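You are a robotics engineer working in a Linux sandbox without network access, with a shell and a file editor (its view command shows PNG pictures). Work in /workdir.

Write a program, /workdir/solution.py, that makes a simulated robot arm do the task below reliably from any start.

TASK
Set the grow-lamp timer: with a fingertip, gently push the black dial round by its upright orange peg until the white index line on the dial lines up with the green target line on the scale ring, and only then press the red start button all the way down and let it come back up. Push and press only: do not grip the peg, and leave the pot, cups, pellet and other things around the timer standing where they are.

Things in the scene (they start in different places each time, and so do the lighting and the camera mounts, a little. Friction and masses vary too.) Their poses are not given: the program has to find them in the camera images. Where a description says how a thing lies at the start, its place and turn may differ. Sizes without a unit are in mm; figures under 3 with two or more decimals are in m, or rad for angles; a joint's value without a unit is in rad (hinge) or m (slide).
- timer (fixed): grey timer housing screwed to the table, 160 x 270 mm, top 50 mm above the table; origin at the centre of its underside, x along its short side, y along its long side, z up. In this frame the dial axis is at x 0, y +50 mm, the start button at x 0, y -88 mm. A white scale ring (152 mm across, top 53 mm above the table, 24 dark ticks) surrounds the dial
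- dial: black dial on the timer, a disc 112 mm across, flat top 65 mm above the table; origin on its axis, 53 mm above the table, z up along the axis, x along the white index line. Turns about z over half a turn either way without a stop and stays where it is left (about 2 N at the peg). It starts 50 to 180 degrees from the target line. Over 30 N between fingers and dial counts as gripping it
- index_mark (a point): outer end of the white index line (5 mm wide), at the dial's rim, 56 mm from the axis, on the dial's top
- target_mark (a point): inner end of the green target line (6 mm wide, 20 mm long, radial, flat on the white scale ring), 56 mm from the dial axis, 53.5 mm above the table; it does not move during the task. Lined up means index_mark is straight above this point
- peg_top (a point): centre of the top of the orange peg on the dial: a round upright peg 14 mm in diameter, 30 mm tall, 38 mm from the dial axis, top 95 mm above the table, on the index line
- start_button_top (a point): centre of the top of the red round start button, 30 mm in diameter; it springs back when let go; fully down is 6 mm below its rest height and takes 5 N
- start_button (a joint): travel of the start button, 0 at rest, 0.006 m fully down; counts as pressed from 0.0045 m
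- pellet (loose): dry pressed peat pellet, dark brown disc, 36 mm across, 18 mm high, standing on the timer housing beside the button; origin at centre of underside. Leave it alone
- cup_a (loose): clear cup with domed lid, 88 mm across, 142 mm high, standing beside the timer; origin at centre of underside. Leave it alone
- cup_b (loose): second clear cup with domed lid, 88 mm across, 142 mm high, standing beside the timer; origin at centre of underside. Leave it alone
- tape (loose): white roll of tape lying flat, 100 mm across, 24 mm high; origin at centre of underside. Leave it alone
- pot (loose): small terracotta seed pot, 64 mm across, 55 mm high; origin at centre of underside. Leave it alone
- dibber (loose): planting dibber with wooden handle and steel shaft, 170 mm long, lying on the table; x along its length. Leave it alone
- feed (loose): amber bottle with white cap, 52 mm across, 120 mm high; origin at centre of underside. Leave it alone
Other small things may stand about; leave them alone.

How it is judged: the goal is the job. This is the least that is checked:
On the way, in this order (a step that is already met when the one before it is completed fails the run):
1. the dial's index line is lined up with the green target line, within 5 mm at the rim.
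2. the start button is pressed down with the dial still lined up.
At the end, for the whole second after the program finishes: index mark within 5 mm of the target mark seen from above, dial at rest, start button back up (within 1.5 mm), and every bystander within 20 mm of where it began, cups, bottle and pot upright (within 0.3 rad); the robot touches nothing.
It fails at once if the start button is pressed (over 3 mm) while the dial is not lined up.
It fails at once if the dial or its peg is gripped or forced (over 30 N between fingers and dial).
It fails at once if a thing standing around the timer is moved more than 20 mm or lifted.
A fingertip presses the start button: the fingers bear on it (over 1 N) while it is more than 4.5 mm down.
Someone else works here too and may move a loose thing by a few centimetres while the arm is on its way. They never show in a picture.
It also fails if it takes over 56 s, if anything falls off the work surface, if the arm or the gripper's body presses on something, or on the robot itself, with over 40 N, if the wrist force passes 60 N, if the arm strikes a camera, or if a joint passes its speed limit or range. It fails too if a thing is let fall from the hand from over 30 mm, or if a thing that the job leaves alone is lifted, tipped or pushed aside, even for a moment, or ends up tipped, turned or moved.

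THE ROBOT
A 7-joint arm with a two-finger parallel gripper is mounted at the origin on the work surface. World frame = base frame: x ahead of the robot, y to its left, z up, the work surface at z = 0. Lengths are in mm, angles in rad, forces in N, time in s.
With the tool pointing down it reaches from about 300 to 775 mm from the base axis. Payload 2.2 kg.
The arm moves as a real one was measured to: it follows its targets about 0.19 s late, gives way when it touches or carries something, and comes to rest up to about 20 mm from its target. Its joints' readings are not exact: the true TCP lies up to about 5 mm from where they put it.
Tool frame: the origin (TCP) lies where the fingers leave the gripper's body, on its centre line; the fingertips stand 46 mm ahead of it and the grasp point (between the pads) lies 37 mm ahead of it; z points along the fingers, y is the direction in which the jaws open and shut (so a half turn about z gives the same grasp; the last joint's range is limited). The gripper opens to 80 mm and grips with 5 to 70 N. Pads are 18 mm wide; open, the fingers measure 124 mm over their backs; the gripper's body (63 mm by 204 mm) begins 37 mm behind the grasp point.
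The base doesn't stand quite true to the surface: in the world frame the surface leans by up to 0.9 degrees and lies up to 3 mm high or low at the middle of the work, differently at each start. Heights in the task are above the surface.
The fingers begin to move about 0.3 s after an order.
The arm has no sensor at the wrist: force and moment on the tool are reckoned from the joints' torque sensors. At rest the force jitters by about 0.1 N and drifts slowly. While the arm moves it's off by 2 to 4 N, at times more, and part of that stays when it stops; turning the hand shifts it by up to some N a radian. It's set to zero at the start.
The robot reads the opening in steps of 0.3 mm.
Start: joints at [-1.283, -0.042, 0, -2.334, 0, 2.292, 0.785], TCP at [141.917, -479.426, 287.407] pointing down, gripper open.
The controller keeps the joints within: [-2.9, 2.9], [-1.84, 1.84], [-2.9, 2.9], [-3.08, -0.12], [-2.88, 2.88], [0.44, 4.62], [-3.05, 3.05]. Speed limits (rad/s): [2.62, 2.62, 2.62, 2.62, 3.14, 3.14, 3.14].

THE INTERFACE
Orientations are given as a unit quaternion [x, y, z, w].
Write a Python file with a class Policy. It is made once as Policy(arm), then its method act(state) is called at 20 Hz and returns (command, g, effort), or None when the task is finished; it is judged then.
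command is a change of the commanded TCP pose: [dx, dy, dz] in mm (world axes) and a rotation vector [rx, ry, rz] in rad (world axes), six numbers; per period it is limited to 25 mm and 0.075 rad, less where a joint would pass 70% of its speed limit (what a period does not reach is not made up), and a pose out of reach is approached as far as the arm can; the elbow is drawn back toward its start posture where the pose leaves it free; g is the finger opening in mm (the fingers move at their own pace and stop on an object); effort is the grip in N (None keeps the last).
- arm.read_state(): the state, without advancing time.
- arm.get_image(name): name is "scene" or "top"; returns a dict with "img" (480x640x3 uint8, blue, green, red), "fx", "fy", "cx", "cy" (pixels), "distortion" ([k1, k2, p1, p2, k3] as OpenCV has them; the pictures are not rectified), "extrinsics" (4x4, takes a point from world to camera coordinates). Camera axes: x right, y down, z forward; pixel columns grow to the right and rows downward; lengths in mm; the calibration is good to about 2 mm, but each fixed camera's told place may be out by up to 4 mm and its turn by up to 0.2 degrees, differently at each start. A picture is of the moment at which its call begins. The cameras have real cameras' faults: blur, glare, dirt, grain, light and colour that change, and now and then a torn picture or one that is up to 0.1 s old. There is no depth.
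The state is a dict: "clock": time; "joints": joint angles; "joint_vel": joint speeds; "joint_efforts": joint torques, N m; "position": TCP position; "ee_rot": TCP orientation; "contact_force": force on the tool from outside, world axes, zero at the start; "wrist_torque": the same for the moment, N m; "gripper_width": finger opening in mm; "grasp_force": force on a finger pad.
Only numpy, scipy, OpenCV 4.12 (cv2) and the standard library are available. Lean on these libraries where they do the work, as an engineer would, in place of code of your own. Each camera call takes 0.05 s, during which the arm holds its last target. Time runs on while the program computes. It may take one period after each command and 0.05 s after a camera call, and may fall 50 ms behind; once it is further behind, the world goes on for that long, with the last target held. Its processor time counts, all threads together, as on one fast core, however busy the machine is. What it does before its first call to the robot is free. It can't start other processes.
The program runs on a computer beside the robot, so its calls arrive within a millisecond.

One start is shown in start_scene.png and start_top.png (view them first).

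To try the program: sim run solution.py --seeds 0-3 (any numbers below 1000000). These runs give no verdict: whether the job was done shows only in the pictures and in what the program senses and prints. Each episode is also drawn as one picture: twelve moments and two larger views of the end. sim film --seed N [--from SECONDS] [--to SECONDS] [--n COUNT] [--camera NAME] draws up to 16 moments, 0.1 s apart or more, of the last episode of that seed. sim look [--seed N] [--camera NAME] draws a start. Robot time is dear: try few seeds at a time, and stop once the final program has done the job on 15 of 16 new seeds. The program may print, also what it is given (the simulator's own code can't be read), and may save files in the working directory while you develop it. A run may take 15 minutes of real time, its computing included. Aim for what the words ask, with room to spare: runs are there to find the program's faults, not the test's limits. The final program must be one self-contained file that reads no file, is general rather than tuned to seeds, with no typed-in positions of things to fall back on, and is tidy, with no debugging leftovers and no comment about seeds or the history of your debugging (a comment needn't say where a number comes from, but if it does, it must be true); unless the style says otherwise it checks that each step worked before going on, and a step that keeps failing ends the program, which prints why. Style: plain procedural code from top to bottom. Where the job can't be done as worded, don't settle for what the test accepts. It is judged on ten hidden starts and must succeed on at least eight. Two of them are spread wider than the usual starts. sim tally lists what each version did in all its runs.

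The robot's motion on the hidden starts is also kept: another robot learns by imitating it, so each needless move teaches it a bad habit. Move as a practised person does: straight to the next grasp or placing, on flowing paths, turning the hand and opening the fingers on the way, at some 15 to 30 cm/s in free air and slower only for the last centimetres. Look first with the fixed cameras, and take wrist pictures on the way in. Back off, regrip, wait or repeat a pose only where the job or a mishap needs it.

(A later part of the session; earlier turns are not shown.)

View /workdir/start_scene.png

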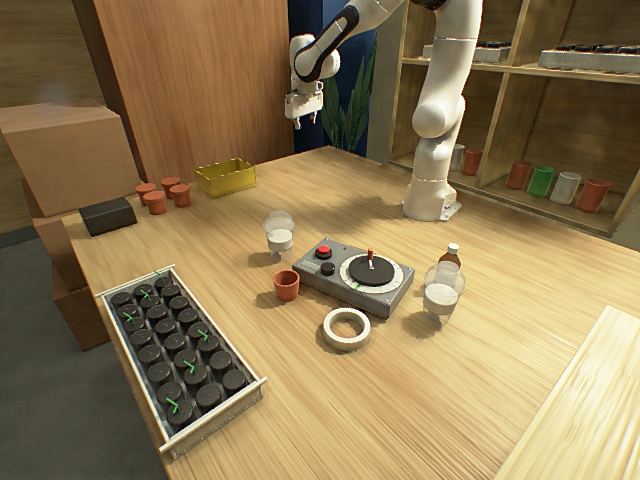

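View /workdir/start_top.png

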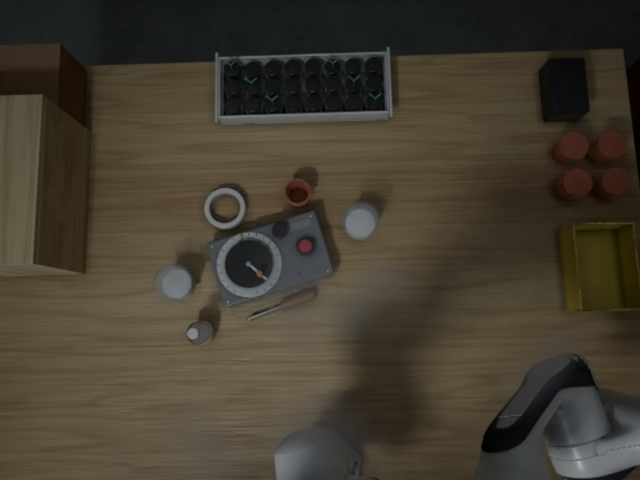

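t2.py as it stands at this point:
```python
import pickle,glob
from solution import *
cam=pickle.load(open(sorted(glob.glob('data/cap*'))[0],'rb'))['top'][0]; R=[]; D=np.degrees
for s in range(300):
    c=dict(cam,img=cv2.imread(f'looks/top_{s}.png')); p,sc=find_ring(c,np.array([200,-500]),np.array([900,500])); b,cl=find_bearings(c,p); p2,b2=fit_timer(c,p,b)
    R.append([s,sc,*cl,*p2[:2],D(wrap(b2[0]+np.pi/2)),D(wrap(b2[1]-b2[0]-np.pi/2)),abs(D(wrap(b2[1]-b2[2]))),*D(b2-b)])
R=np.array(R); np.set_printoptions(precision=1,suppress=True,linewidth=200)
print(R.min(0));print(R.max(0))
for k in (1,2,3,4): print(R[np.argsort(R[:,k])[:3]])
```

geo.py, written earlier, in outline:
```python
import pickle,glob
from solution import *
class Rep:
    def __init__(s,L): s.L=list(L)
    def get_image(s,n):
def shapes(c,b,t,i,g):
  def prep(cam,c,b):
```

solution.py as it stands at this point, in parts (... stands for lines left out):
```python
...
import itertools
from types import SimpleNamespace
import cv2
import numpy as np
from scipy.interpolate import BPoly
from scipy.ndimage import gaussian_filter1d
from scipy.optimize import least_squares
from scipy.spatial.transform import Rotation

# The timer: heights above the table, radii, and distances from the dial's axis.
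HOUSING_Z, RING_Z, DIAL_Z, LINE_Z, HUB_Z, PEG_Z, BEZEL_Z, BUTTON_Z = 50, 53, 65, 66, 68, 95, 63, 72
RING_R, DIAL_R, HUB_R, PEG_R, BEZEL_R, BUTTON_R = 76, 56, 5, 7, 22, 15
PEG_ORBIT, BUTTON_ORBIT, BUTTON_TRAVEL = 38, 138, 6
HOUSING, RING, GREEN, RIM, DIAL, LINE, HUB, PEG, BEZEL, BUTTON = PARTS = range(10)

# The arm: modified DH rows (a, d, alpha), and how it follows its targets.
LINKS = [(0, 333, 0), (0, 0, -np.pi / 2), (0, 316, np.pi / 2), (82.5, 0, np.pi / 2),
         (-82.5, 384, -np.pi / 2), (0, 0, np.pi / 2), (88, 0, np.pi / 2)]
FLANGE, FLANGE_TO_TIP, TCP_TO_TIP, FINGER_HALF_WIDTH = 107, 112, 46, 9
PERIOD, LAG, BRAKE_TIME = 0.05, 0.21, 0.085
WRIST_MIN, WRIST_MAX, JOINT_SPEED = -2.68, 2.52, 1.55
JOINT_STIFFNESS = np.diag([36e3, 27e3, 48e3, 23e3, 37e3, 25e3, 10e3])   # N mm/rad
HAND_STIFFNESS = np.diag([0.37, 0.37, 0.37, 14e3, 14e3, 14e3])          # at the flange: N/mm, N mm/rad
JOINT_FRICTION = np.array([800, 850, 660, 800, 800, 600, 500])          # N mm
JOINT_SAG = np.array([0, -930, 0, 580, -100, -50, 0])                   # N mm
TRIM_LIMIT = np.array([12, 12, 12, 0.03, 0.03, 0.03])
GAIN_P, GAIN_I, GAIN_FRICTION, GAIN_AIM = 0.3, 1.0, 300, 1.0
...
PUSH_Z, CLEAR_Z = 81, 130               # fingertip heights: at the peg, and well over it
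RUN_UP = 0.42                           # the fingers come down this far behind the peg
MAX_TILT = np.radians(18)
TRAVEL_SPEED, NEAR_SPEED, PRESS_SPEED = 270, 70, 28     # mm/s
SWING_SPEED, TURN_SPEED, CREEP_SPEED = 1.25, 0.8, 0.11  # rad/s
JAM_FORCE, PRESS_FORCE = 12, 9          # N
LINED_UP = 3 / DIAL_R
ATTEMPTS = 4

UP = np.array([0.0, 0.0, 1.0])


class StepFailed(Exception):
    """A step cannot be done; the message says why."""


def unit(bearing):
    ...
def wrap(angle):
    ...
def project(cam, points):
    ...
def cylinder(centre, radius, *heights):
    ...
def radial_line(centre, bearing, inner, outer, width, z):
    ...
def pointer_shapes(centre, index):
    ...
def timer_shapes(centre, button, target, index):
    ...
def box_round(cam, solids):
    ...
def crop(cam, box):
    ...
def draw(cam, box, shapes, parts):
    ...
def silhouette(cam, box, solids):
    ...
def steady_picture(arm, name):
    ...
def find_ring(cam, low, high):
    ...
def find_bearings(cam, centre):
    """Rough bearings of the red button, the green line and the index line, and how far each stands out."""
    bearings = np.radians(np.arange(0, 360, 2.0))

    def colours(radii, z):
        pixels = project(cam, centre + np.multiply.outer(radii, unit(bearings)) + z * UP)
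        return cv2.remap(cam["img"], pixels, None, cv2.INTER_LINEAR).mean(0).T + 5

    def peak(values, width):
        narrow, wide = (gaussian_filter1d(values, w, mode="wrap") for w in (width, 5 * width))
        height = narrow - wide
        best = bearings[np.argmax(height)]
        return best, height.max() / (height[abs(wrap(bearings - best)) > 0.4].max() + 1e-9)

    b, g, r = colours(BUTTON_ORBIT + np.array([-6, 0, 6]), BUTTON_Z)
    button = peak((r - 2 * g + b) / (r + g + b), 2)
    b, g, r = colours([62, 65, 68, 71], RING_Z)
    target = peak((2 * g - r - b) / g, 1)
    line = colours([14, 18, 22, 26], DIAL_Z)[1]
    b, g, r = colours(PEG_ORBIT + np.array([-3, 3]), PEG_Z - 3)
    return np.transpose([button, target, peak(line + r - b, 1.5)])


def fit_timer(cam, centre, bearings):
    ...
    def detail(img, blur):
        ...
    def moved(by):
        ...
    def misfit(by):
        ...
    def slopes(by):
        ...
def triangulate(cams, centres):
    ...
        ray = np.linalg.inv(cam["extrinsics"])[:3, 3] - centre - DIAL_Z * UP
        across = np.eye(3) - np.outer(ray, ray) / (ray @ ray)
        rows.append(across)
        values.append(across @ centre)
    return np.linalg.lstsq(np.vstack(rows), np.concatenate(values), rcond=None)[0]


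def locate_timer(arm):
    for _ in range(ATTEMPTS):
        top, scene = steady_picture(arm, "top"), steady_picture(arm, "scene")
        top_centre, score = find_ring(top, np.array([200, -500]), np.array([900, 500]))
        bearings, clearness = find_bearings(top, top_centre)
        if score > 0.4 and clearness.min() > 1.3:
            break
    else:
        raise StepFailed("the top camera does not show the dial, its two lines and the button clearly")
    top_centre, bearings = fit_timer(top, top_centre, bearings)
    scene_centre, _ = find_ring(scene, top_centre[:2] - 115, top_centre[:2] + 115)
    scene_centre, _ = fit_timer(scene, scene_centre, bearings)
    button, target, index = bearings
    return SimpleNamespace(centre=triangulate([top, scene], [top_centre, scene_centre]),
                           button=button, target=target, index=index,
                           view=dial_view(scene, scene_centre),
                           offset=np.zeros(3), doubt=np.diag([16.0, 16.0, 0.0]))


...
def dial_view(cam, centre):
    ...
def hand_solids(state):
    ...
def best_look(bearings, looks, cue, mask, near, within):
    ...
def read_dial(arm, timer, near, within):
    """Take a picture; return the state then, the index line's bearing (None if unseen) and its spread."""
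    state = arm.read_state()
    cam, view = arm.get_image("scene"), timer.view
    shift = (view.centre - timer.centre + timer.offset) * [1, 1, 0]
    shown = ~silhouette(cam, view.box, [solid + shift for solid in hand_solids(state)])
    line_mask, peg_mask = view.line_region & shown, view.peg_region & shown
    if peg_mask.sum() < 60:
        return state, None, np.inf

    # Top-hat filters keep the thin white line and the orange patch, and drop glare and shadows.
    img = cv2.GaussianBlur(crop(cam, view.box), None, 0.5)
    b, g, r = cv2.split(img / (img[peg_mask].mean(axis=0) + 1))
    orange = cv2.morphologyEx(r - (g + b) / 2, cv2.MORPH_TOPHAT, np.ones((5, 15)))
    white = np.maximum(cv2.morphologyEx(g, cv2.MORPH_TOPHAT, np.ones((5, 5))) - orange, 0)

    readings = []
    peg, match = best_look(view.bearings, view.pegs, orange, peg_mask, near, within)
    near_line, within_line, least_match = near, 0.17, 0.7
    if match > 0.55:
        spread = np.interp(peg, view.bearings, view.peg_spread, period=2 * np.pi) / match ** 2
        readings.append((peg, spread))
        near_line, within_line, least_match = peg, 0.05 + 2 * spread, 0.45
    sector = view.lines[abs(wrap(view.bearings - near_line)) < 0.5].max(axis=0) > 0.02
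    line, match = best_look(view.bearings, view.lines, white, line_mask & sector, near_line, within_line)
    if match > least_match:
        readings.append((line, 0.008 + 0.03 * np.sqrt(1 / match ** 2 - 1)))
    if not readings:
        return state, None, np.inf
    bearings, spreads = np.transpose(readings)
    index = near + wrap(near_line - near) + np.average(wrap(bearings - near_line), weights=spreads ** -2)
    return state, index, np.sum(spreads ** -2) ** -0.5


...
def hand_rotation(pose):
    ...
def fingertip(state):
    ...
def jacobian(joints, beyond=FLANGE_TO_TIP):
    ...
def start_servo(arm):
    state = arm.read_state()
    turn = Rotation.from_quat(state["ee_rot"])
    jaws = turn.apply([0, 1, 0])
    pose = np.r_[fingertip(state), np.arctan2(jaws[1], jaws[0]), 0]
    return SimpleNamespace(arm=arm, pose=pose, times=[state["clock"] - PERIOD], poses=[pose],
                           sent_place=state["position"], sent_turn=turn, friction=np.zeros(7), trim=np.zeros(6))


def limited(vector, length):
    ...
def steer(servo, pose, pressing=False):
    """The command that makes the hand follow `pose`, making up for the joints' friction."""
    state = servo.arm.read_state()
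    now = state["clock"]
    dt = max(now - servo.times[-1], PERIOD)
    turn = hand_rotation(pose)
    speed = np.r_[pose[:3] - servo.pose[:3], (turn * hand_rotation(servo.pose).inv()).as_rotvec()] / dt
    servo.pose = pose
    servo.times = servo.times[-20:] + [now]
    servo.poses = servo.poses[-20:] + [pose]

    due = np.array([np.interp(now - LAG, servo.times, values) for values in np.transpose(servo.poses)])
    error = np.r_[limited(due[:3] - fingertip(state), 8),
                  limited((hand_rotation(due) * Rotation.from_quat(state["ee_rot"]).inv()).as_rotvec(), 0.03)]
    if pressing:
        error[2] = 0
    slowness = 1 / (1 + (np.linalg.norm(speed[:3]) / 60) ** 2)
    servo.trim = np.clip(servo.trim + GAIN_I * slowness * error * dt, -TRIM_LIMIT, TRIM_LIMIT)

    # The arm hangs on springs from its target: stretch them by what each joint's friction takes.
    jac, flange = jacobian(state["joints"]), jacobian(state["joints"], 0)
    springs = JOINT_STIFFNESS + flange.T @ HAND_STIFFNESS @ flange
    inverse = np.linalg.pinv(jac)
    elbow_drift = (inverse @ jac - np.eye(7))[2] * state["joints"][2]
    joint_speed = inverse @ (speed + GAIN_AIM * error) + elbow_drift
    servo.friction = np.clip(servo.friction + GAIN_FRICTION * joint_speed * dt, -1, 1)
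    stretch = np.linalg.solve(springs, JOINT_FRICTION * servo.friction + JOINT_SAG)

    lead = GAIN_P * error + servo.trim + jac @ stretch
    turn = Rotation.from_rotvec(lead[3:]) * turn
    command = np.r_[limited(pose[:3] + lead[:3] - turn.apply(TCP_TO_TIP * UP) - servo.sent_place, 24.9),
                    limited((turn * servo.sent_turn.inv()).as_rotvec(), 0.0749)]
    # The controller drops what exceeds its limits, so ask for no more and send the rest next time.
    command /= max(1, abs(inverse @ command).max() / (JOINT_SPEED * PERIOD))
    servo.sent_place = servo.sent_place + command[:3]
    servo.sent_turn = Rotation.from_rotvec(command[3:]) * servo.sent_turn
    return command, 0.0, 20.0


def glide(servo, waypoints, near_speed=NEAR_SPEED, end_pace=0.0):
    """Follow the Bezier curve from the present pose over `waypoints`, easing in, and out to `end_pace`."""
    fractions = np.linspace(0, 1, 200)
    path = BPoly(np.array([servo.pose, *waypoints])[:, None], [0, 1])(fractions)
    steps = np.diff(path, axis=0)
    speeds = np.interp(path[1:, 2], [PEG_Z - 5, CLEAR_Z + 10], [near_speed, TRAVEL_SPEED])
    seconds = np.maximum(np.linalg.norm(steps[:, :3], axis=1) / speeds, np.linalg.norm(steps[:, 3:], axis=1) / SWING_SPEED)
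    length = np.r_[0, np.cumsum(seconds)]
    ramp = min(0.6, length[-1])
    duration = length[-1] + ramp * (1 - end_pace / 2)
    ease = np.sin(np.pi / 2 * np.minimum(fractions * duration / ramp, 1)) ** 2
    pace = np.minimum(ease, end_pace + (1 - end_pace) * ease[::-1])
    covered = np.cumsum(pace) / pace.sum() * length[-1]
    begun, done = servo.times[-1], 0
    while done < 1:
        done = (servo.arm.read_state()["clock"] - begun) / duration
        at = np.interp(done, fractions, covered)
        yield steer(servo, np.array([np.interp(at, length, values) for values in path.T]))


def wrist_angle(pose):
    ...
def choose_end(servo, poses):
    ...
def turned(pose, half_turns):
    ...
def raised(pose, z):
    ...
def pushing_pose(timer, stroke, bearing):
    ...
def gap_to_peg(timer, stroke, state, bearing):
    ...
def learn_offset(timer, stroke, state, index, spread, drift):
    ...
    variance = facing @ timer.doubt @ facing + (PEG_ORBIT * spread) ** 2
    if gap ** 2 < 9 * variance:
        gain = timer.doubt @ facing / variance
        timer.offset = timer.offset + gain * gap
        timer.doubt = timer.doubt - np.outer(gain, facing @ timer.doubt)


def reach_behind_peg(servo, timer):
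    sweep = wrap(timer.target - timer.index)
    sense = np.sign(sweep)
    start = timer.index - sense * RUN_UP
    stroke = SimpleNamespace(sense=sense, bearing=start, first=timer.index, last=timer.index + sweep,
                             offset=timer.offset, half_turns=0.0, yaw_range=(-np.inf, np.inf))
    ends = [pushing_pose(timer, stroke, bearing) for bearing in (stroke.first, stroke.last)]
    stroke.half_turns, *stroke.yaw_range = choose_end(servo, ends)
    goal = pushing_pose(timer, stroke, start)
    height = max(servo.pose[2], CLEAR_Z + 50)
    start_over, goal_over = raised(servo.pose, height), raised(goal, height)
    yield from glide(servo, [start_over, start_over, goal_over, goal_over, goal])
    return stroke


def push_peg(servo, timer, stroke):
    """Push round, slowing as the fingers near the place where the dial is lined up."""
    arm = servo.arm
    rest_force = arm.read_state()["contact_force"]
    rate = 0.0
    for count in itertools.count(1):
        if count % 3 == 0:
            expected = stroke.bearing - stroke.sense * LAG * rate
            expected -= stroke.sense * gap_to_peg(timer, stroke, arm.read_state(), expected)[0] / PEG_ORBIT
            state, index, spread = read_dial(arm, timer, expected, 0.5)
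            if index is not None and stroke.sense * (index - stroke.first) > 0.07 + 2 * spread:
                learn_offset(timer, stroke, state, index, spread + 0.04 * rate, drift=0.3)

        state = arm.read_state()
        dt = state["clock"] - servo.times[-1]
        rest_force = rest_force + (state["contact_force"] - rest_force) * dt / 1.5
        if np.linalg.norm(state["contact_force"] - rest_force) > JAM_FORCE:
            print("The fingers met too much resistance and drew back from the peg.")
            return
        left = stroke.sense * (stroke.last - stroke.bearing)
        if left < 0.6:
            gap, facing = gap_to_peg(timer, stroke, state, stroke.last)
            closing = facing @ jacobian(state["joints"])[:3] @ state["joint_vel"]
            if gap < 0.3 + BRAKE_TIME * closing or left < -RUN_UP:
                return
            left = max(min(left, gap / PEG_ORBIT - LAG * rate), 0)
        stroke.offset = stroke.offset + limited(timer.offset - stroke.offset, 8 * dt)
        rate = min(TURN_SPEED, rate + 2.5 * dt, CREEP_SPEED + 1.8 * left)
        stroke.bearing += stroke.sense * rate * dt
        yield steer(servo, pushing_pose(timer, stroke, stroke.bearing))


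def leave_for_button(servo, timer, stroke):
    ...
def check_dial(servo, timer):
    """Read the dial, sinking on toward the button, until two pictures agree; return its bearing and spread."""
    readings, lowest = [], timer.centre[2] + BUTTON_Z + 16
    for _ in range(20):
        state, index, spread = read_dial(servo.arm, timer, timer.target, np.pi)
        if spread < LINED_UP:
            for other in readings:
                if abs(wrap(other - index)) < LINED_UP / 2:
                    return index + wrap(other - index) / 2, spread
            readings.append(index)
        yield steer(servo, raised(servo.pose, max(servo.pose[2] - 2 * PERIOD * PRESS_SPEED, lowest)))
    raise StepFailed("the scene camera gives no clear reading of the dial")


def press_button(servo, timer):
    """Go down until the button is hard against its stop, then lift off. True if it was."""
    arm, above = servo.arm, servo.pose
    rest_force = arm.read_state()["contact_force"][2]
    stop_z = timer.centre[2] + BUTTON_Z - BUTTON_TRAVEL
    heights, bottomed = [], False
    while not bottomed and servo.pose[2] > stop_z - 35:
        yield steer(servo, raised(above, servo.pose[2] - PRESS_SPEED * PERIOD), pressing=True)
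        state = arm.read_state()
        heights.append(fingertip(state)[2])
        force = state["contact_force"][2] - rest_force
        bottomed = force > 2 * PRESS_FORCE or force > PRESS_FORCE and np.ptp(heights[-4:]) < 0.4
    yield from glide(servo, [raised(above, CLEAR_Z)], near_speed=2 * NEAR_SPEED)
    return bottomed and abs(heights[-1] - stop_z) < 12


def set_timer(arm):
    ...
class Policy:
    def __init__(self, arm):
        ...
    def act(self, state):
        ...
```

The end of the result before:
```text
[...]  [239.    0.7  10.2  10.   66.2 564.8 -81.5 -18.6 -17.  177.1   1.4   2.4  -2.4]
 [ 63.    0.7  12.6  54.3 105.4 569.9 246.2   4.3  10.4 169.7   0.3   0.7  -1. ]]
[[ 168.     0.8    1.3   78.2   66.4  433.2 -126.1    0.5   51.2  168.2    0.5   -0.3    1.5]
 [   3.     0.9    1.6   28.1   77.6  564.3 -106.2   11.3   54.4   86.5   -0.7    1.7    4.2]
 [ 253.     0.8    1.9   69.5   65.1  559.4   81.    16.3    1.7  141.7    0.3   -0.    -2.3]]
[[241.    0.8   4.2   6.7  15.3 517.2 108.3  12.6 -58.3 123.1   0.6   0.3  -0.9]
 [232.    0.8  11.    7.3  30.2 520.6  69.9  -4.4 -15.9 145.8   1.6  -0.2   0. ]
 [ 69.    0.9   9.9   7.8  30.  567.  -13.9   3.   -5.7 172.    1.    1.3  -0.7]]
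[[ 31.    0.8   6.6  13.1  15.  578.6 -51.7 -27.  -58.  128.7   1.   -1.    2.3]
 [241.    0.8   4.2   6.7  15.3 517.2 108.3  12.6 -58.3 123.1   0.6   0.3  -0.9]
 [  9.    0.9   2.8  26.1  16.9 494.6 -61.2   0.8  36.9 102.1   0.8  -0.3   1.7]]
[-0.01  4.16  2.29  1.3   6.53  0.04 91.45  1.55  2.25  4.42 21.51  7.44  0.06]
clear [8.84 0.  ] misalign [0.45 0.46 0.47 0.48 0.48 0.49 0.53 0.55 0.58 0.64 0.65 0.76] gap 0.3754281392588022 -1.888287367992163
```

```bash
cd /workdir; python3 - <<'E'
s=open('solution.py').read()
a="""    b, g, r = colours(BUTTON_ORBIT + np.array([-6, 0, 6]), BUTTON_Z)
    button = peak((r - 2 * g + b) / (r + g + b), 2)
"""
assert a in s
s=s.replace(a,"""    # The button is red with grey housing round it, which tells it from a terracotta pot on the table.
    b, g, r = colours(BUTTON_ORBIT + np.array([-6, 0, 6]), BUTTON_Z)
    red = np.maximum(r - 2 * g + b, 0) / (r + g + b)
    b, g, r = colours(BUTTON_ORBIT + np.array([-45, -30, 30, 38]), HOUSING_Z)
    warmth = (r - b) / (r + b)
    button = peak(red * np.interp(warmth, [warmth.min(), np.median(warmth)], [1, 0.1]), 2)
""")
open('solution.py','w').write(s)
E
OMP_NUM_THREADS=1 python3 t2.py | head -8
cat > t3.py <<'E'
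import pickle,glob
from solution import *
from geo import Rep
for f in sorted(glob.glob('data/[spq]_*.pkl')):
    d=pickle.load(open(f,'rb')); c=steady_picture(Rep(d['imgs']),'top'); p,sc=find_ring(c,np.array([200,-500]),np.array([900,500])); print(f[5:-4],find_bearings(c,p)[1].round(),end='; ')
E
python3 t3.py
```

```text
[   0.     0.7    5.4    6.7   15.   428.3 -169.5  -55.3  -62.    62.1   -1.3   -2.6   -6.3]
[3.0e+02 9.1e-01 3.3e+08 1.3e+02 2.6e+02 6.3e+02 2.5e+02 4.4e+01 6.3e+01 1.8e+02 2.6e+00 2.4e+00 5.9e+00]
[[ 0.0e+00  7.1e-01  4.1e+01  5.5e+01  9.2e+01  5.5e+02  2.5e+01 -3.2e+01  2.9e+01  1.5e+02  3.7e-01 -6.0e-01 -4.9e-01]
 [ 2.4e+02  7.4e-01  8.7e+07  1.0e+01  6.6e+01  5.6e+02 -8.2e+01 -1.9e+01 -1.7e+01  1.8e+02  1.4e+00  2.4e+00 -2.4e+00]
 [ 6.3e+01  7.5e-01  1.4e+08  5.4e+01  1.1e+02  5.7e+02  2.5e+02  4.3e+00  1.0e+01  1.7e+02  3.0e-01  6.6e-01 -1.0e+00]]
[[ 127.     0.8    5.4   18.3   36.5  497.6    7.     8.2   34.8  172.1    0.2    1.    -1.1]
 [ 177.     0.9    6.1   53.2  102.8  466.7 -110.6  -17.8   -7.   150.6    0.2    1.2   -1.4]
 [ 248.     0.8    6.4   56.5   54.8  566.2   56.4   20.6   -9.4  144.3    0.6   -0.9    3.4]]
p_1 [ 54.  44. 109.]; p_2 [920.  15.  38.]; p_7 [368.  91. 151.]; p_76 [38. 12. 24.]; p_8 [192.  20. 111.]; p_81 [524.  56.  99.]; q_3 [24. 44. 84.]; q_47 [52. 22. 68.]; q_50 [152.  31.  44.]; q_60 [1545.   19.   61.]; q_7 [368.  91. 151.]; q_76 [38. 12. 24.]; q_81 [524.  56.  99.]; q_95 [383.  44.  92.]; s_11 [51. 28. 98.]; s_14 [11. 51. 79.]; s_16 [1145.   27.   62.]; s_20 [1482.   42.   66.]; s_21 [ 43.  67. 103.]; s_22 [2074.   70.  121.]; s_3 [24. 44. 84.]; s_5 [20. 36. 93.]; s_50 [152.  31.  44.]; s_51 [ 74.  48. 110.]; s_63 [1.52e+08 5.20e+01 1.01e+02]; s_95 [383.  44.  92.];
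```

```bash
cd /workdir; python3 - <<'E'
s=open('solution.py').read()
def rep(a,b):
    global s
    assert s.count(a)==1,a
    s=s.replace(a,b)
rep("clearness.min() > 1.3","clearness.min() > 1.5")
a=s.index("# The arm: modified"); b=s.index("UP = np.array")
s=s[:a]+'''# The arm: modified DH rows (a, d, alpha), the hand's sizes, and how the arm follows its targets.
LINKS = [(0, 333, 0), (0, 0, -np.pi / 2), (0, 316, np.pi / 2), (82.5, 0, np.pi / 2),
         (-82.5, 384, -np.pi / 2), (0, 0, np.pi / 2), (88, 0, np.pi / 2)]
FLANGE, FLANGE_TO_TIP, TCP_TO_TIP, FINGER_HALF_WIDTH = 107, 112, 46, 9
PERIOD, LAG, BRAKE_TIME = 0.05, 0.21, 0.085                            # s
JOINT_STIFFNESS = np.diag([36e3, 27e3, 48e3, 23e3, 37e3, 25e3, 10e3])  # N mm/rad
HAND_STIFFNESS = np.diag([0.37, 0.37, 0.37, 14e3, 14e3, 14e3])         # at the flange: N/mm, N mm/rad
JOINT_FRICTION = np.array([800, 850, 660, 800, 800, 600, 500])         # N mm
JOINT_SAG = np.array([0, -930, 0, 580, -100, -50, 0])                  # N mm

# The servo that keeps the hand on its path.
GAIN_P, GAIN_I, GAIN_FRICTION = 0.3, 1.0, 300
TRIM_LIMIT = np.array([12, 12, 12, 0.03, 0.03, 0.03])
JOINT_SPEED = 1.55                                      # rad/s, the most asked of any joint
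WRIST_MIN, WRIST_MAX = -2.68, 2.52                      # the last joint's range, less a margin

# The job.
PUSH_Z, CLEAR_Z = 81, 130                               # fingertip heights: at the peg, and well over it
RUN_UP = 0.42                                           # the fingers come down this far behind the peg
MAX_TILT = np.radians(18)
TRAVEL_SPEED, NEAR_SPEED, PRESS_SPEED = 270, 70, 28     # mm/s
SWING_SPEED, TURN_SPEED, CREEP_SPEED = 1.25, 0.8, 0.11  # rad/s
JAM_FORCE, PRESS_FORCE = 12, 9                          # N
LINED_UP = 3 / DIAL_R                                   # 3 mm at the rim
ATTEMPTS = 4

'''+s[b:]
rep("speed + GAIN_AIM * error","speed + GAIN_I * error")
rep("""    seconds = np.maximum(np.linalg.norm(steps[:, :3], axis=1) / speeds, np.linalg.norm(steps[:, 3:], axis=1) / SWING_SPEED)
""","""    seconds = np.maximum(np.linalg.norm(steps[:, :3], axis=1) / speeds,
                         np.linalg.norm(steps[:, 3:], axis=1) / SWING_SPEED)
""")
rep("def locate_timer(arm):\n",'''def locate_timer(arm):
    """The timer's axis and bearings; `offset` (cameras minus arm) and its covariance `doubt` are learnt later."""
''')
rep("def reach_behind_peg(servo, timer):\n",'''def reach_behind_peg(servo, timer):
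    """Plan a stroke the short way round, and bring the fingers down at its start."""
''')
rep("    readings = []\n    peg, match","    # The line is sought by the peg; with the peg hidden, only a clear line close to `near` is believed.\n    readings = []\n    peg, match")
rep("bottomed = force > 2 * PRESS_FORCE or force > PRESS_FORCE and np.ptp(heights[-4:]) < 0.4","bottomed = force > 2 * PRESS_FORCE or (force > PRESS_FORCE and np.ptp(heights[-4:]) < 0.4)")
rep("""            state, index, spread = read_dial(servo.arm""","XX") if 0 else None
rep("        state, index, spread = read_dial(servo.arm, timer, timer.target","        _, index, spread = read_dial(servo.arm, timer, timer.target")
rep("    rate = 0.0\n    for count in itertools.count(1):\n","    rate = 0.0\n    for count in itertools.count(1):\n        # Once the dial is turning, each picture tells where the fingers truly are.\n")
rep("""        rest_force = rest_force + (state""","""        # The force reading drifts as the hand turns, so only a quick rise counts as a jam.
        rest_force = rest_force + (state""")
rep("""        state = arm.read_state()
        dt = state["clock"] - servo.times[-1]
        # The force reading drifts as the hand turns, so only a quick rise counts as a jam.
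""","""        # The force reading drifts as the hand turns, so only a quick rise counts as a jam.
        state = arm.read_state()
        dt = state["clock"] - servo.times[-1]
""")
rep("""            return
        left = stroke.sense""","""            return

        left = stroke.sense""")
open('solution.py','w').write(s)
E
awk 'length>120' solution.py; grep -n -i "dev\b\|seed" solution.py
for v in 0.16:31 -0.16:53; do cat solution.py devtail.py > devm_${v#*:}.py; cat >> devm_${v#*:}.py <<E
_r=reach_behind_peg; N=[0]
def reach_behind_peg(servo,timer):
    st=yield from _r(servo,timer)
    if not N[0]: st.last+=st.sense*${v%:*}
    N[0]=1; return st
E
sim run devm_${v#*:}.py --seeds ${v#*:} > out_${v#*:}.txt & done; wait; cat out_31.txt out_53.txt
```

```text
seed 31: ran (23.89 s, 0.49 s of it while the program computed)
  peaks (forces smoothed over 0.04 s; joint_speed as a share of its limit): {'wrist_N': 14.3, 'joint_speed': 0.46}
  printed:
    The index line is 8.9 mm from the target line.
    The index line is 0.2 mm from the target line.
    The start button was pressed to its stop and let go.
    DONE at 19.9
    TRUTH miss deg 0.08 (mm 0.1)  tgt change 0.40
    FILE data/d_595_-67.pkl
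seed 31 drawn, picture: /workdir/pics/film_31_31.png
1 run
seed 53: ran (25.17 s, 0.57 s of it while the program computed)
  peaks (forces smoothed over 0.04 s; joint_speed as a share of its limit): {'wrist_N': 16.64, 'joint_speed': 0.47}
  printed:
    The index line is 9.6 mm from the target line.
    The index line is 0.4 mm from the target line.
    The start button was pressed to its stop and let go.
    DONE at 21.2
    TRUTH miss deg -0.72 (mm -0.7)  tgt change 0.63
    FILE data/d_471_134.pkl
seed 53 drawn, picture: /workdir/pics/film_32_53.png
1 run
```

```bash
cd /workdir; md5sum solution.py; sim run solution.py --seeds 5000-5003; sim run solution.py --seeds 5004-5007
```

```text
f9740db44b5ddbcc239645733bb1a095  solution.py
seed 5000: ran (14.6 s, 0.15 s of it while the program computed)
  peaks (forces smoothed over 0.04 s; joint_speed as a share of its limit): {'wrist_N': 17.21, 'joint_speed': 0.35}
  printed:
    The index line is 0.8 mm from the target line.
    The start button was pressed to its stop and let go.
seed 5001: ran (14.43 s, 0.18 s of it while the program computed)
  peaks (forces smoothed over 0.04 s; joint_speed as a share of its limit): {'wrist_N': 19.58, 'joint_speed': 0.36}
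  printed:
    The index line is 1.1 mm from the target line.
    The start button was pressed to its stop and let go.
seed 5002: ran (14.91 s, 0.16 s of it while the program computed)
  peaks (forces smoothed over 0.04 s; joint_speed as a share of its limit): {'wrist_N': 16.03, 'joint_speed': 0.52}
  printed:
    The index line is 0.3 mm from the target line.
    The start button was pressed to its stop and let go.
seed 5003: ran (13.68 s, 0.18 s of it while the program computed)
  peaks (forces smoothed over 0.04 s; joint_speed as a share of its limit): {'wrist_N': 19.98, 'joint_speed': 0.34}
  printed:
    The index line is 0.6 mm from the target line.
    The start button was pressed to its stop and let go.
seed 5000 drawn, picture: /workdir/pics/film_36_5000.png
seed 5001 drawn, picture: /workdir/pics/film_36_5001.png
seed 5002 drawn, picture: /workdir/pics/film_36_5002.png
seed 5003 drawn, picture: /workdir/pics/film_36_5003.png
4 run
seed 5004: ran (12.69 s, 0.19 s of it while the program computed)
  peaks (forces smoothed over 0.04 s; joint_speed as a share of its limit): {'wrist_N': 17.06, 'joint_speed': 0.51}
  printed:
    The index line is 0.1 mm from the target line.
    The start button was pressed to its stop and let go.
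seed 5005: ran (13.62 s, 0.17 s of it while the program computed)
  peaks (forces smoothed over 0.04 s; joint_speed as a share of its limit): {'wrist_N': 18.72, 'joint_speed': 0.5}
  printed:
    The index line is 0.2 mm from the target line.
    The start button was pressed to its stop and let go.
seed 5006: ran (16.1 s, 0.15 s of it while the program computed)
  peaks (forces smoothed over 0.04 s; joint_speed as a share of its limit): {'wrist_N': 19.79, 'joint_speed': 0.42}
  printed:
    The index line is 0.2 mm from the target line.
    The start button was pressed to its stop and let go.
seed 5007: ran (12.22 s, 0.17 s of it while the program computed)
  peaks (forces smoothed over 0.04 s; joint_speed as a share of its limit): {'wrist_N': 16.74, 'joint_speed': 0.41}
  printed:
    The index line is 0.1 mm from the target line.
    The start button was pressed to its stop and let go.
seed 5004 drawn, picture: /workdir/pics/film_40_5004.png
seed 5005 drawn, picture: /workdir/pics/film_40_5005.png
seed 5006 drawn, picture: /workdir/pics/film_40_5006.png
seed 5007 drawn, picture: /workdir/pics/film_40_5007.png
4 run
```

```bash
cd /workdir; sim run solution.py --seeds 5008-5011 | grep -v drawn; sim run solution.py --seeds 5012-5015 | grep -v drawn; python3 - <<'E'
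import cv2,glob
rows=[]
for s in range(5000,5016):
    im=cv2.imread(glob.glob(f'pics/film_*_{s}.png')[0])
    a=cv2.resize(im[:225,:300],(600,450),interpolation=cv2.INTER_CUBIC)[170:360,180:450]; b=im[675:,600:][170:360,180:450]
    rows.append(cv2.resize(cv2.hconcat([a,b]),None,fx=1.6,fy=1.6,interpolation=cv2.INTER_CUBIC))
for k in (0,1): cv2.imwrite(f'z{k}.png',cv2.vconcat([cv2.hconcat(rows[i:i+2]) for i in range(8*k,8*k+8,2)]))
E
```

View /workdir/z0.png

View /workdir/z1.png

```text
seed 5008: ran (18.65 s, 0.2 s of it while the program computed)
  peaks (forces smoothed over 0.04 s; joint_speed as a share of its limit): {'wrist_N': 13.49, 'joint_speed': 0.5}
  printed:
    The index line is 3.5 mm from the target line.
    The index line is 0.3 mm from the target line.
    The start button was pressed to its stop and let go.
seed 5009: ran (14.4 s, 0.2 s of it while the program computed)
  peaks (forces smoothed over 0.04 s; joint_speed as a share of its limit): {'wrist_N': 16.91, 'joint_speed': 0.33}
  printed:
    The index line is 0.1 mm from the target line.
    The start button was pressed to its stop and let go.
seed 5010: ran (12.27 s, 0.17 s of it while the program computed)
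  peaks (forces smoothed over 0.04 s; joint_speed as a share of its limit): {'wrist_N': 18.75, 'joint_speed': 0.49}
  printed:
    The index line is 0.4 mm from the target line.
    The start button was pressed to its stop and let go.
seed 5011: ran (13.44 s, 0.19 s of it while the program computed)
  peaks (forces smoothed over 0.04 s; joint_speed as a share of its limit): {'wrist_N': 20.31, 'joint_speed': 0.42}
  printed:
    The index line is 0.6 mm from the target line.
    The start button was pressed to its stop and let go.
4 run
seed 5012: ran (14.32 s, 0.17 s of it while the program computed)
  peaks (forces smoothed over 0.04 s; joint_speed as a share of its limit): {'wrist_N': 17.46, 'joint_speed': 0.52}
  printed:
    The index line is 0.4 mm from the target line.
    The start button was pressed to its stop and let go.
seed 5013: ran (14.28 s, 0.18 s of it while the program computed)
  peaks (forces smoothed over 0.04 s; joint_speed as a share of its limit): {'wrist_N': 20.94, 'joint_speed': 0.42}
  printed:
    The index line is 0.4 mm from the target line.
    The start button was pressed to its stop and let go.
seed 5014: ran (12.63 s, 0.18 s of it while the program computed)
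  peaks (forces smoothed over 0.04 s; joint_speed as a share of its limit): {'wrist_N': 17.12, 'joint_speed': 0.5}
  printed:
    The index line is 0.5 mm from the target line.
    The start button was pressed to its stop and let go.
seed 5015: ran (12.47 s, 0.17 s of it while the program computed)
  peaks (forces smoothed over 0.04 s; joint_speed as a share of its limit): {'wrist_N': 17.59, 'joint_speed': 0.53}
  printed:
    The index line is 0.9 mm from the target line.
    The start button was pressed to its stop and let go.
4 run
```

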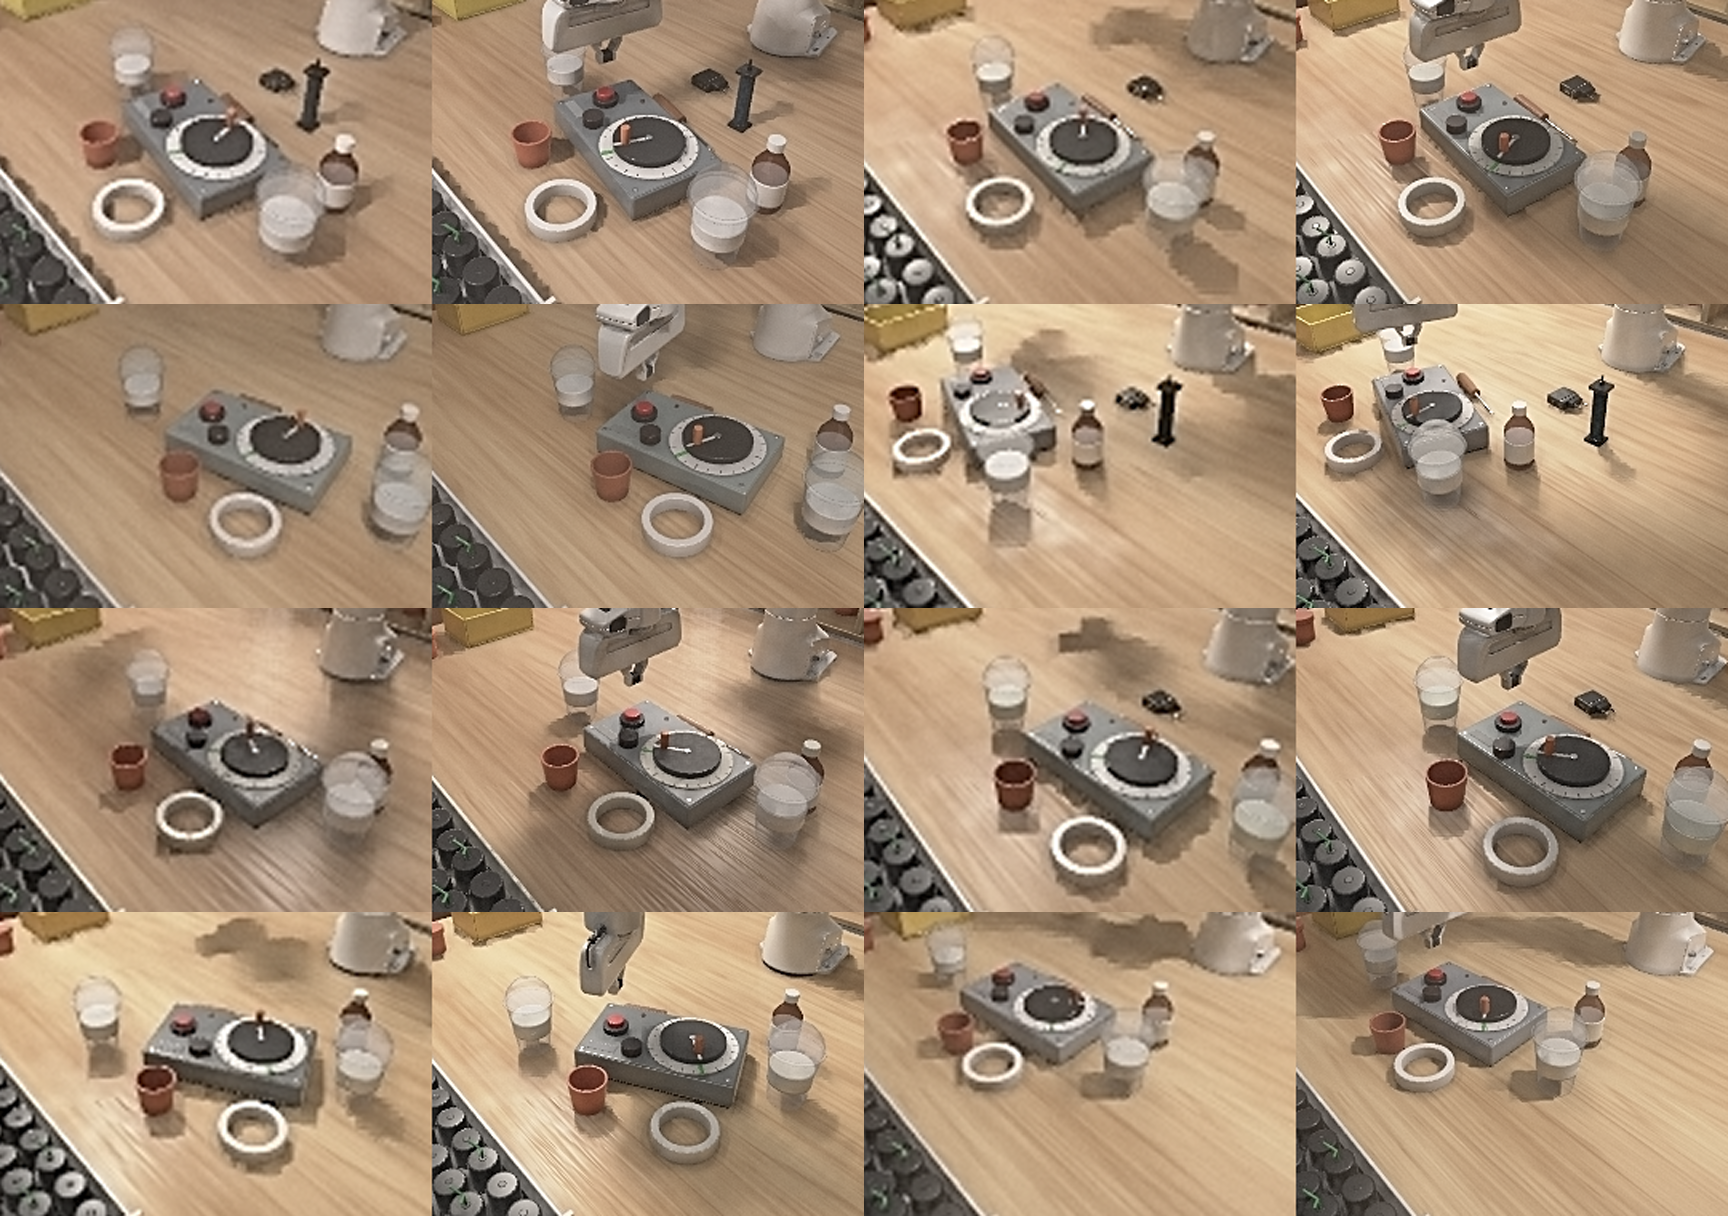

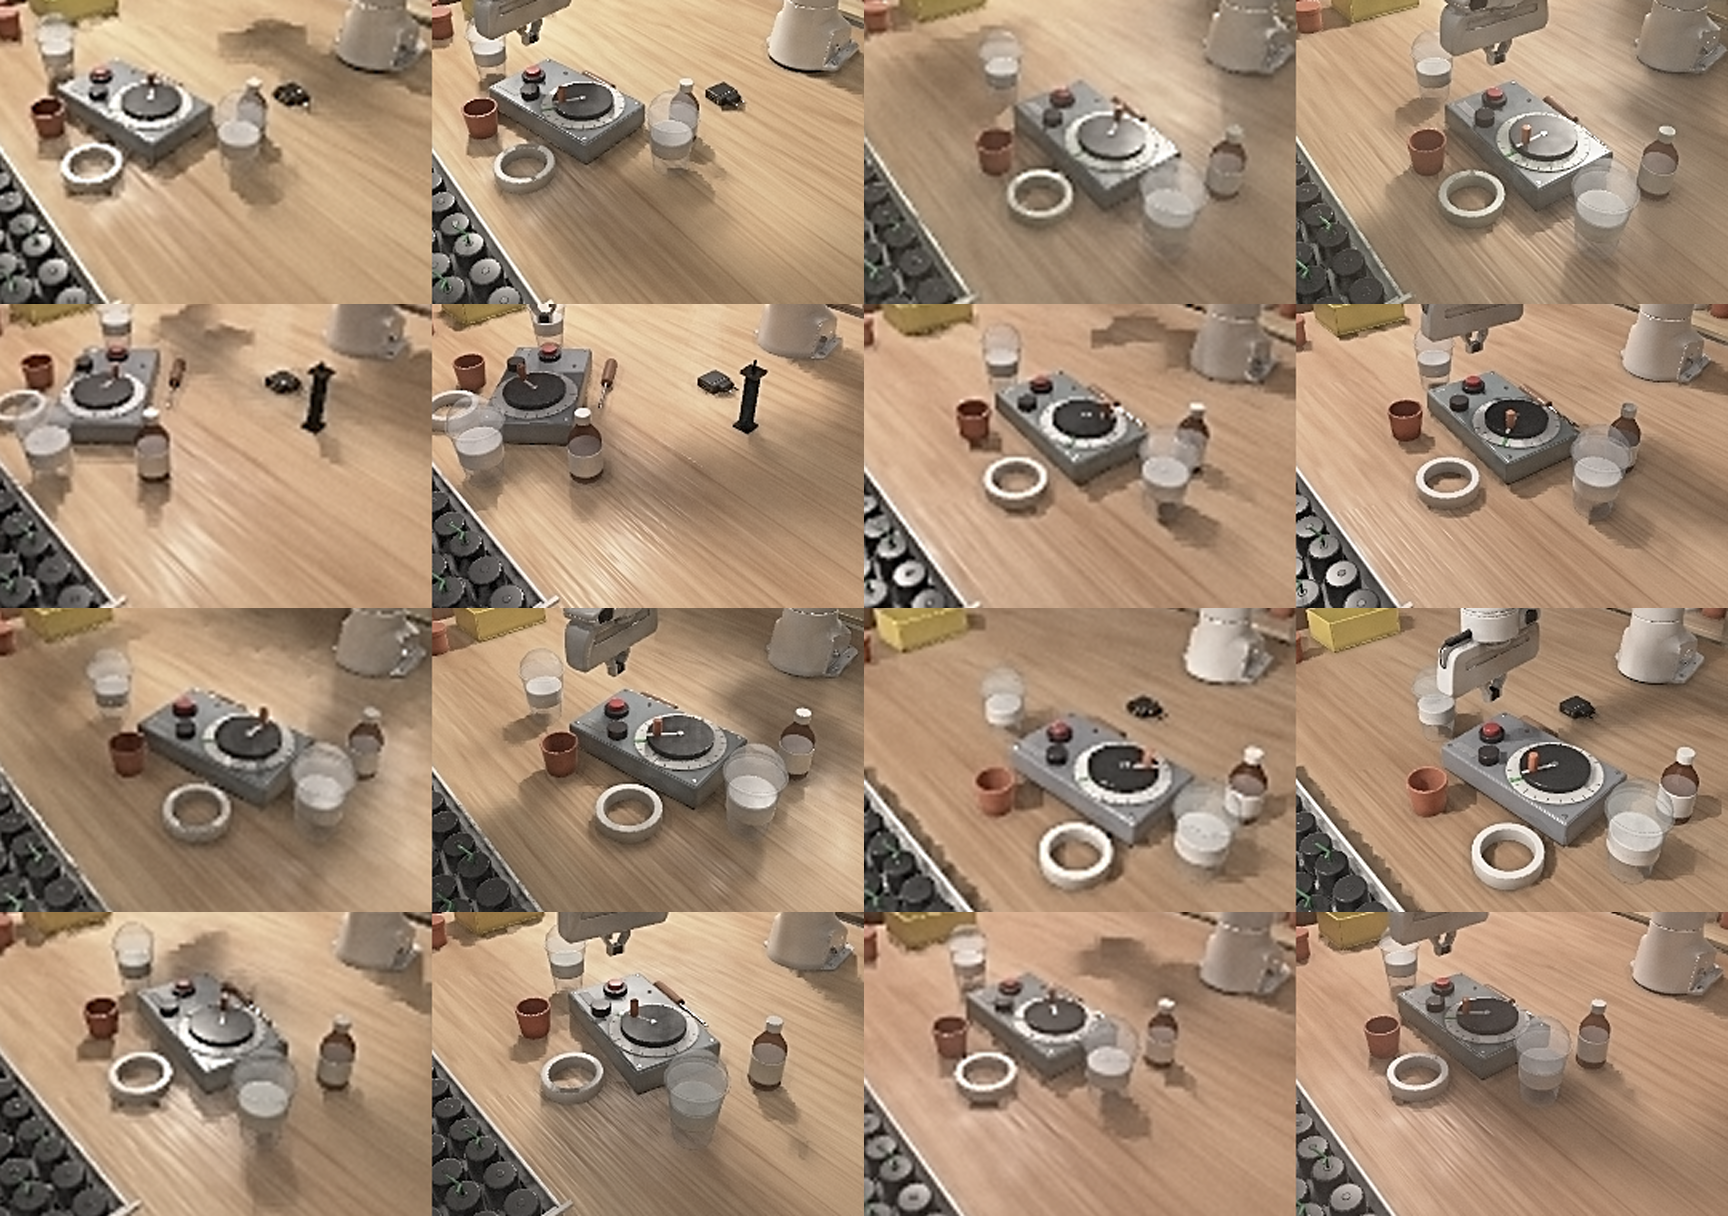

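```bash
cd /workdir; for s in 5010 5014; do cp $(sim look --seed $s --camera top | awk '{print $2}') t_$s.png; done; python3 - <<'E'
import cv2,glob
r=[]
for s,(x,y) in ((5010,(180,170)),(5014,(240,190))):
    im=cv2.imread(glob.glob(f'pics/film_*_{s}.png')[0]); t=cv2.imread(f't_{s}.png'); t=cv2.convertScaleAbs(t,alpha=130/t.mean())
    r.append(cv2.hconcat([cv2.resize(t[110:290,230:470],(640,480),interpolation=cv2.INTER_CUBIC),cv2.resize(im[675:,600:][y:y+105,x:x+140],(640,480),interpolation=cv2.INTER_CUBIC)]))
cv2.imwrite('z.png',cv2.vconcat(r))
E
sim tally | tail -30; md5sum solution.py; grep -n "open(\|pickle\|print" solution.py
```

View /workdir/z.png

```text
version 1, cap.py: 2 runs, on seeds 0-1; peak wrist force 0 N, highest fall 0 mm, largest shift of a thing to be left alone 0 mm
version 2, try1.py: 2 runs, on seeds 1-2; peak wrist force 19 N, highest fall 0 mm, largest shift of a thing to be left alone 0 mm
version 3, dev.py: 2 runs, on seeds 1-2; peak wrist force 18 N, highest fall 0 mm, largest shift of a thing to be left alone 0 mm
version 4, dev.py: 4 runs, on seeds 7-8,76,81; peak wrist force 20 N, highest fall 0 mm, largest shift of a thing to be left alone 0 mm
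version 5, cap.py: 12 runs, on seeds 3,5,11,14,16,20-22,50-51,63,95; peak wrist force 0 N, highest fall 0 mm, largest shift of a thing to be left alone 0 mm
version 6, dev.py: 4 runs, on seeds 7,76,81,95; peak wrist force 24 N, highest fall 0 mm, largest shift of a thing to be left alone 0 mm
version 7, dev.py: 4 runs, on seeds 3,47,50,60; peak wrist force 18 N, highest fall 0 mm, largest shift of a thing to be left alone 0 mm
version 8, devm_53.py: 1 runs, on seeds 53; peak wrist force 17 N, highest fall 0 mm, largest shift of a thing to be left alone 0 mm
version 9, devm_31.py: 1 runs, on seeds 31; peak wrist force 14 N, highest fall 0 mm, largest shift of a thing to be left alone 0 mm
version 10, solution.py as it stands: 16 runs, on seeds 5000-5015; peak wrist force 21 N, highest fall 0 mm, largest shift of a thing to be left alone 0 mm
f9740db44b5ddbcc239645733bb1a095  solution.py
508:            print("The fingers met too much resistance and drew back from the peg.")
585:        print(f"The index line is {miss * DIAL_R:.1f} mm from the target line.")
594:            print("The start button was pressed to its stop and let go.")
608:            print(f"Stopped: {reason}.")
```

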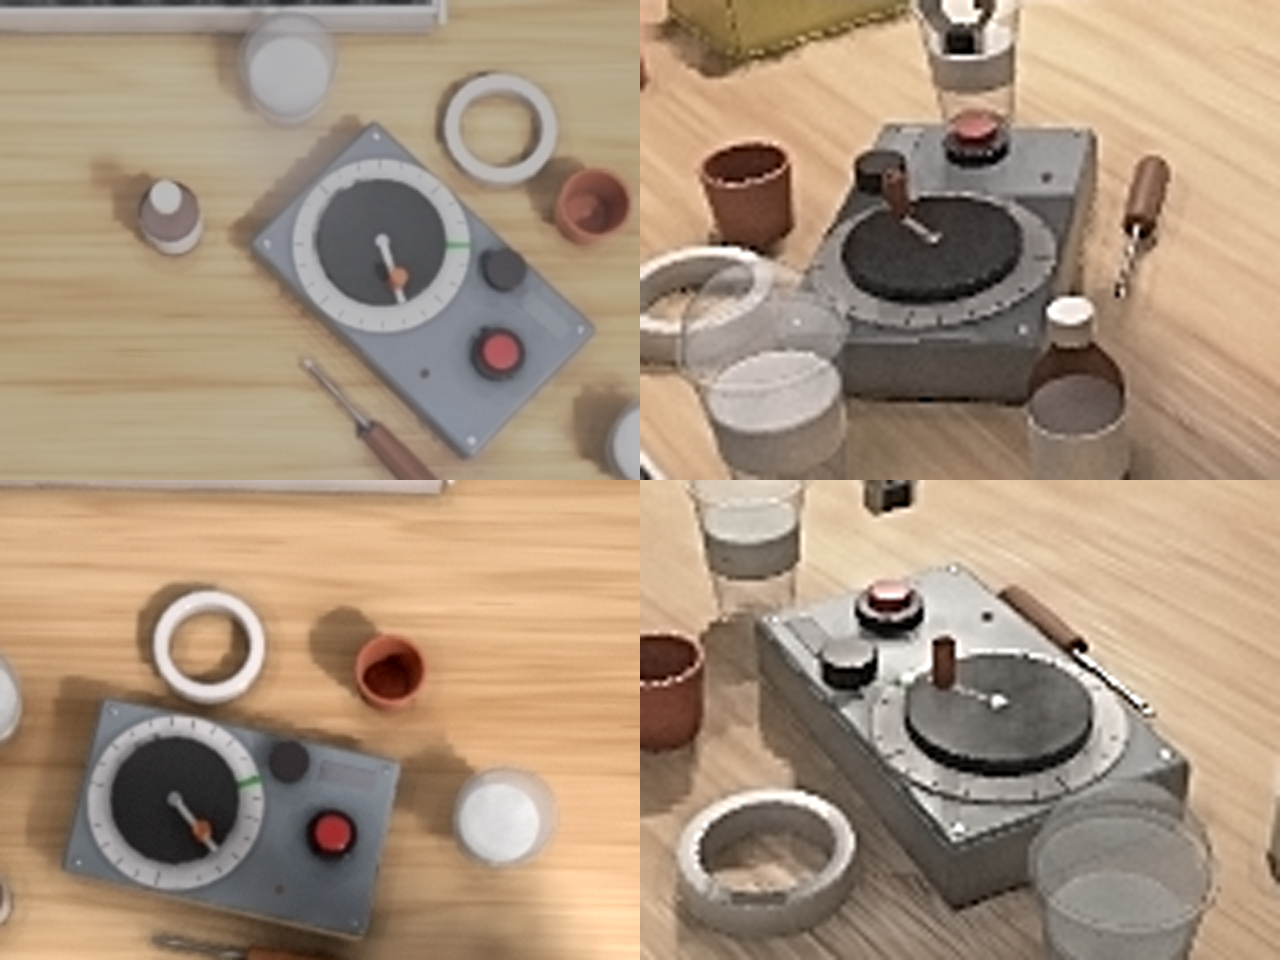

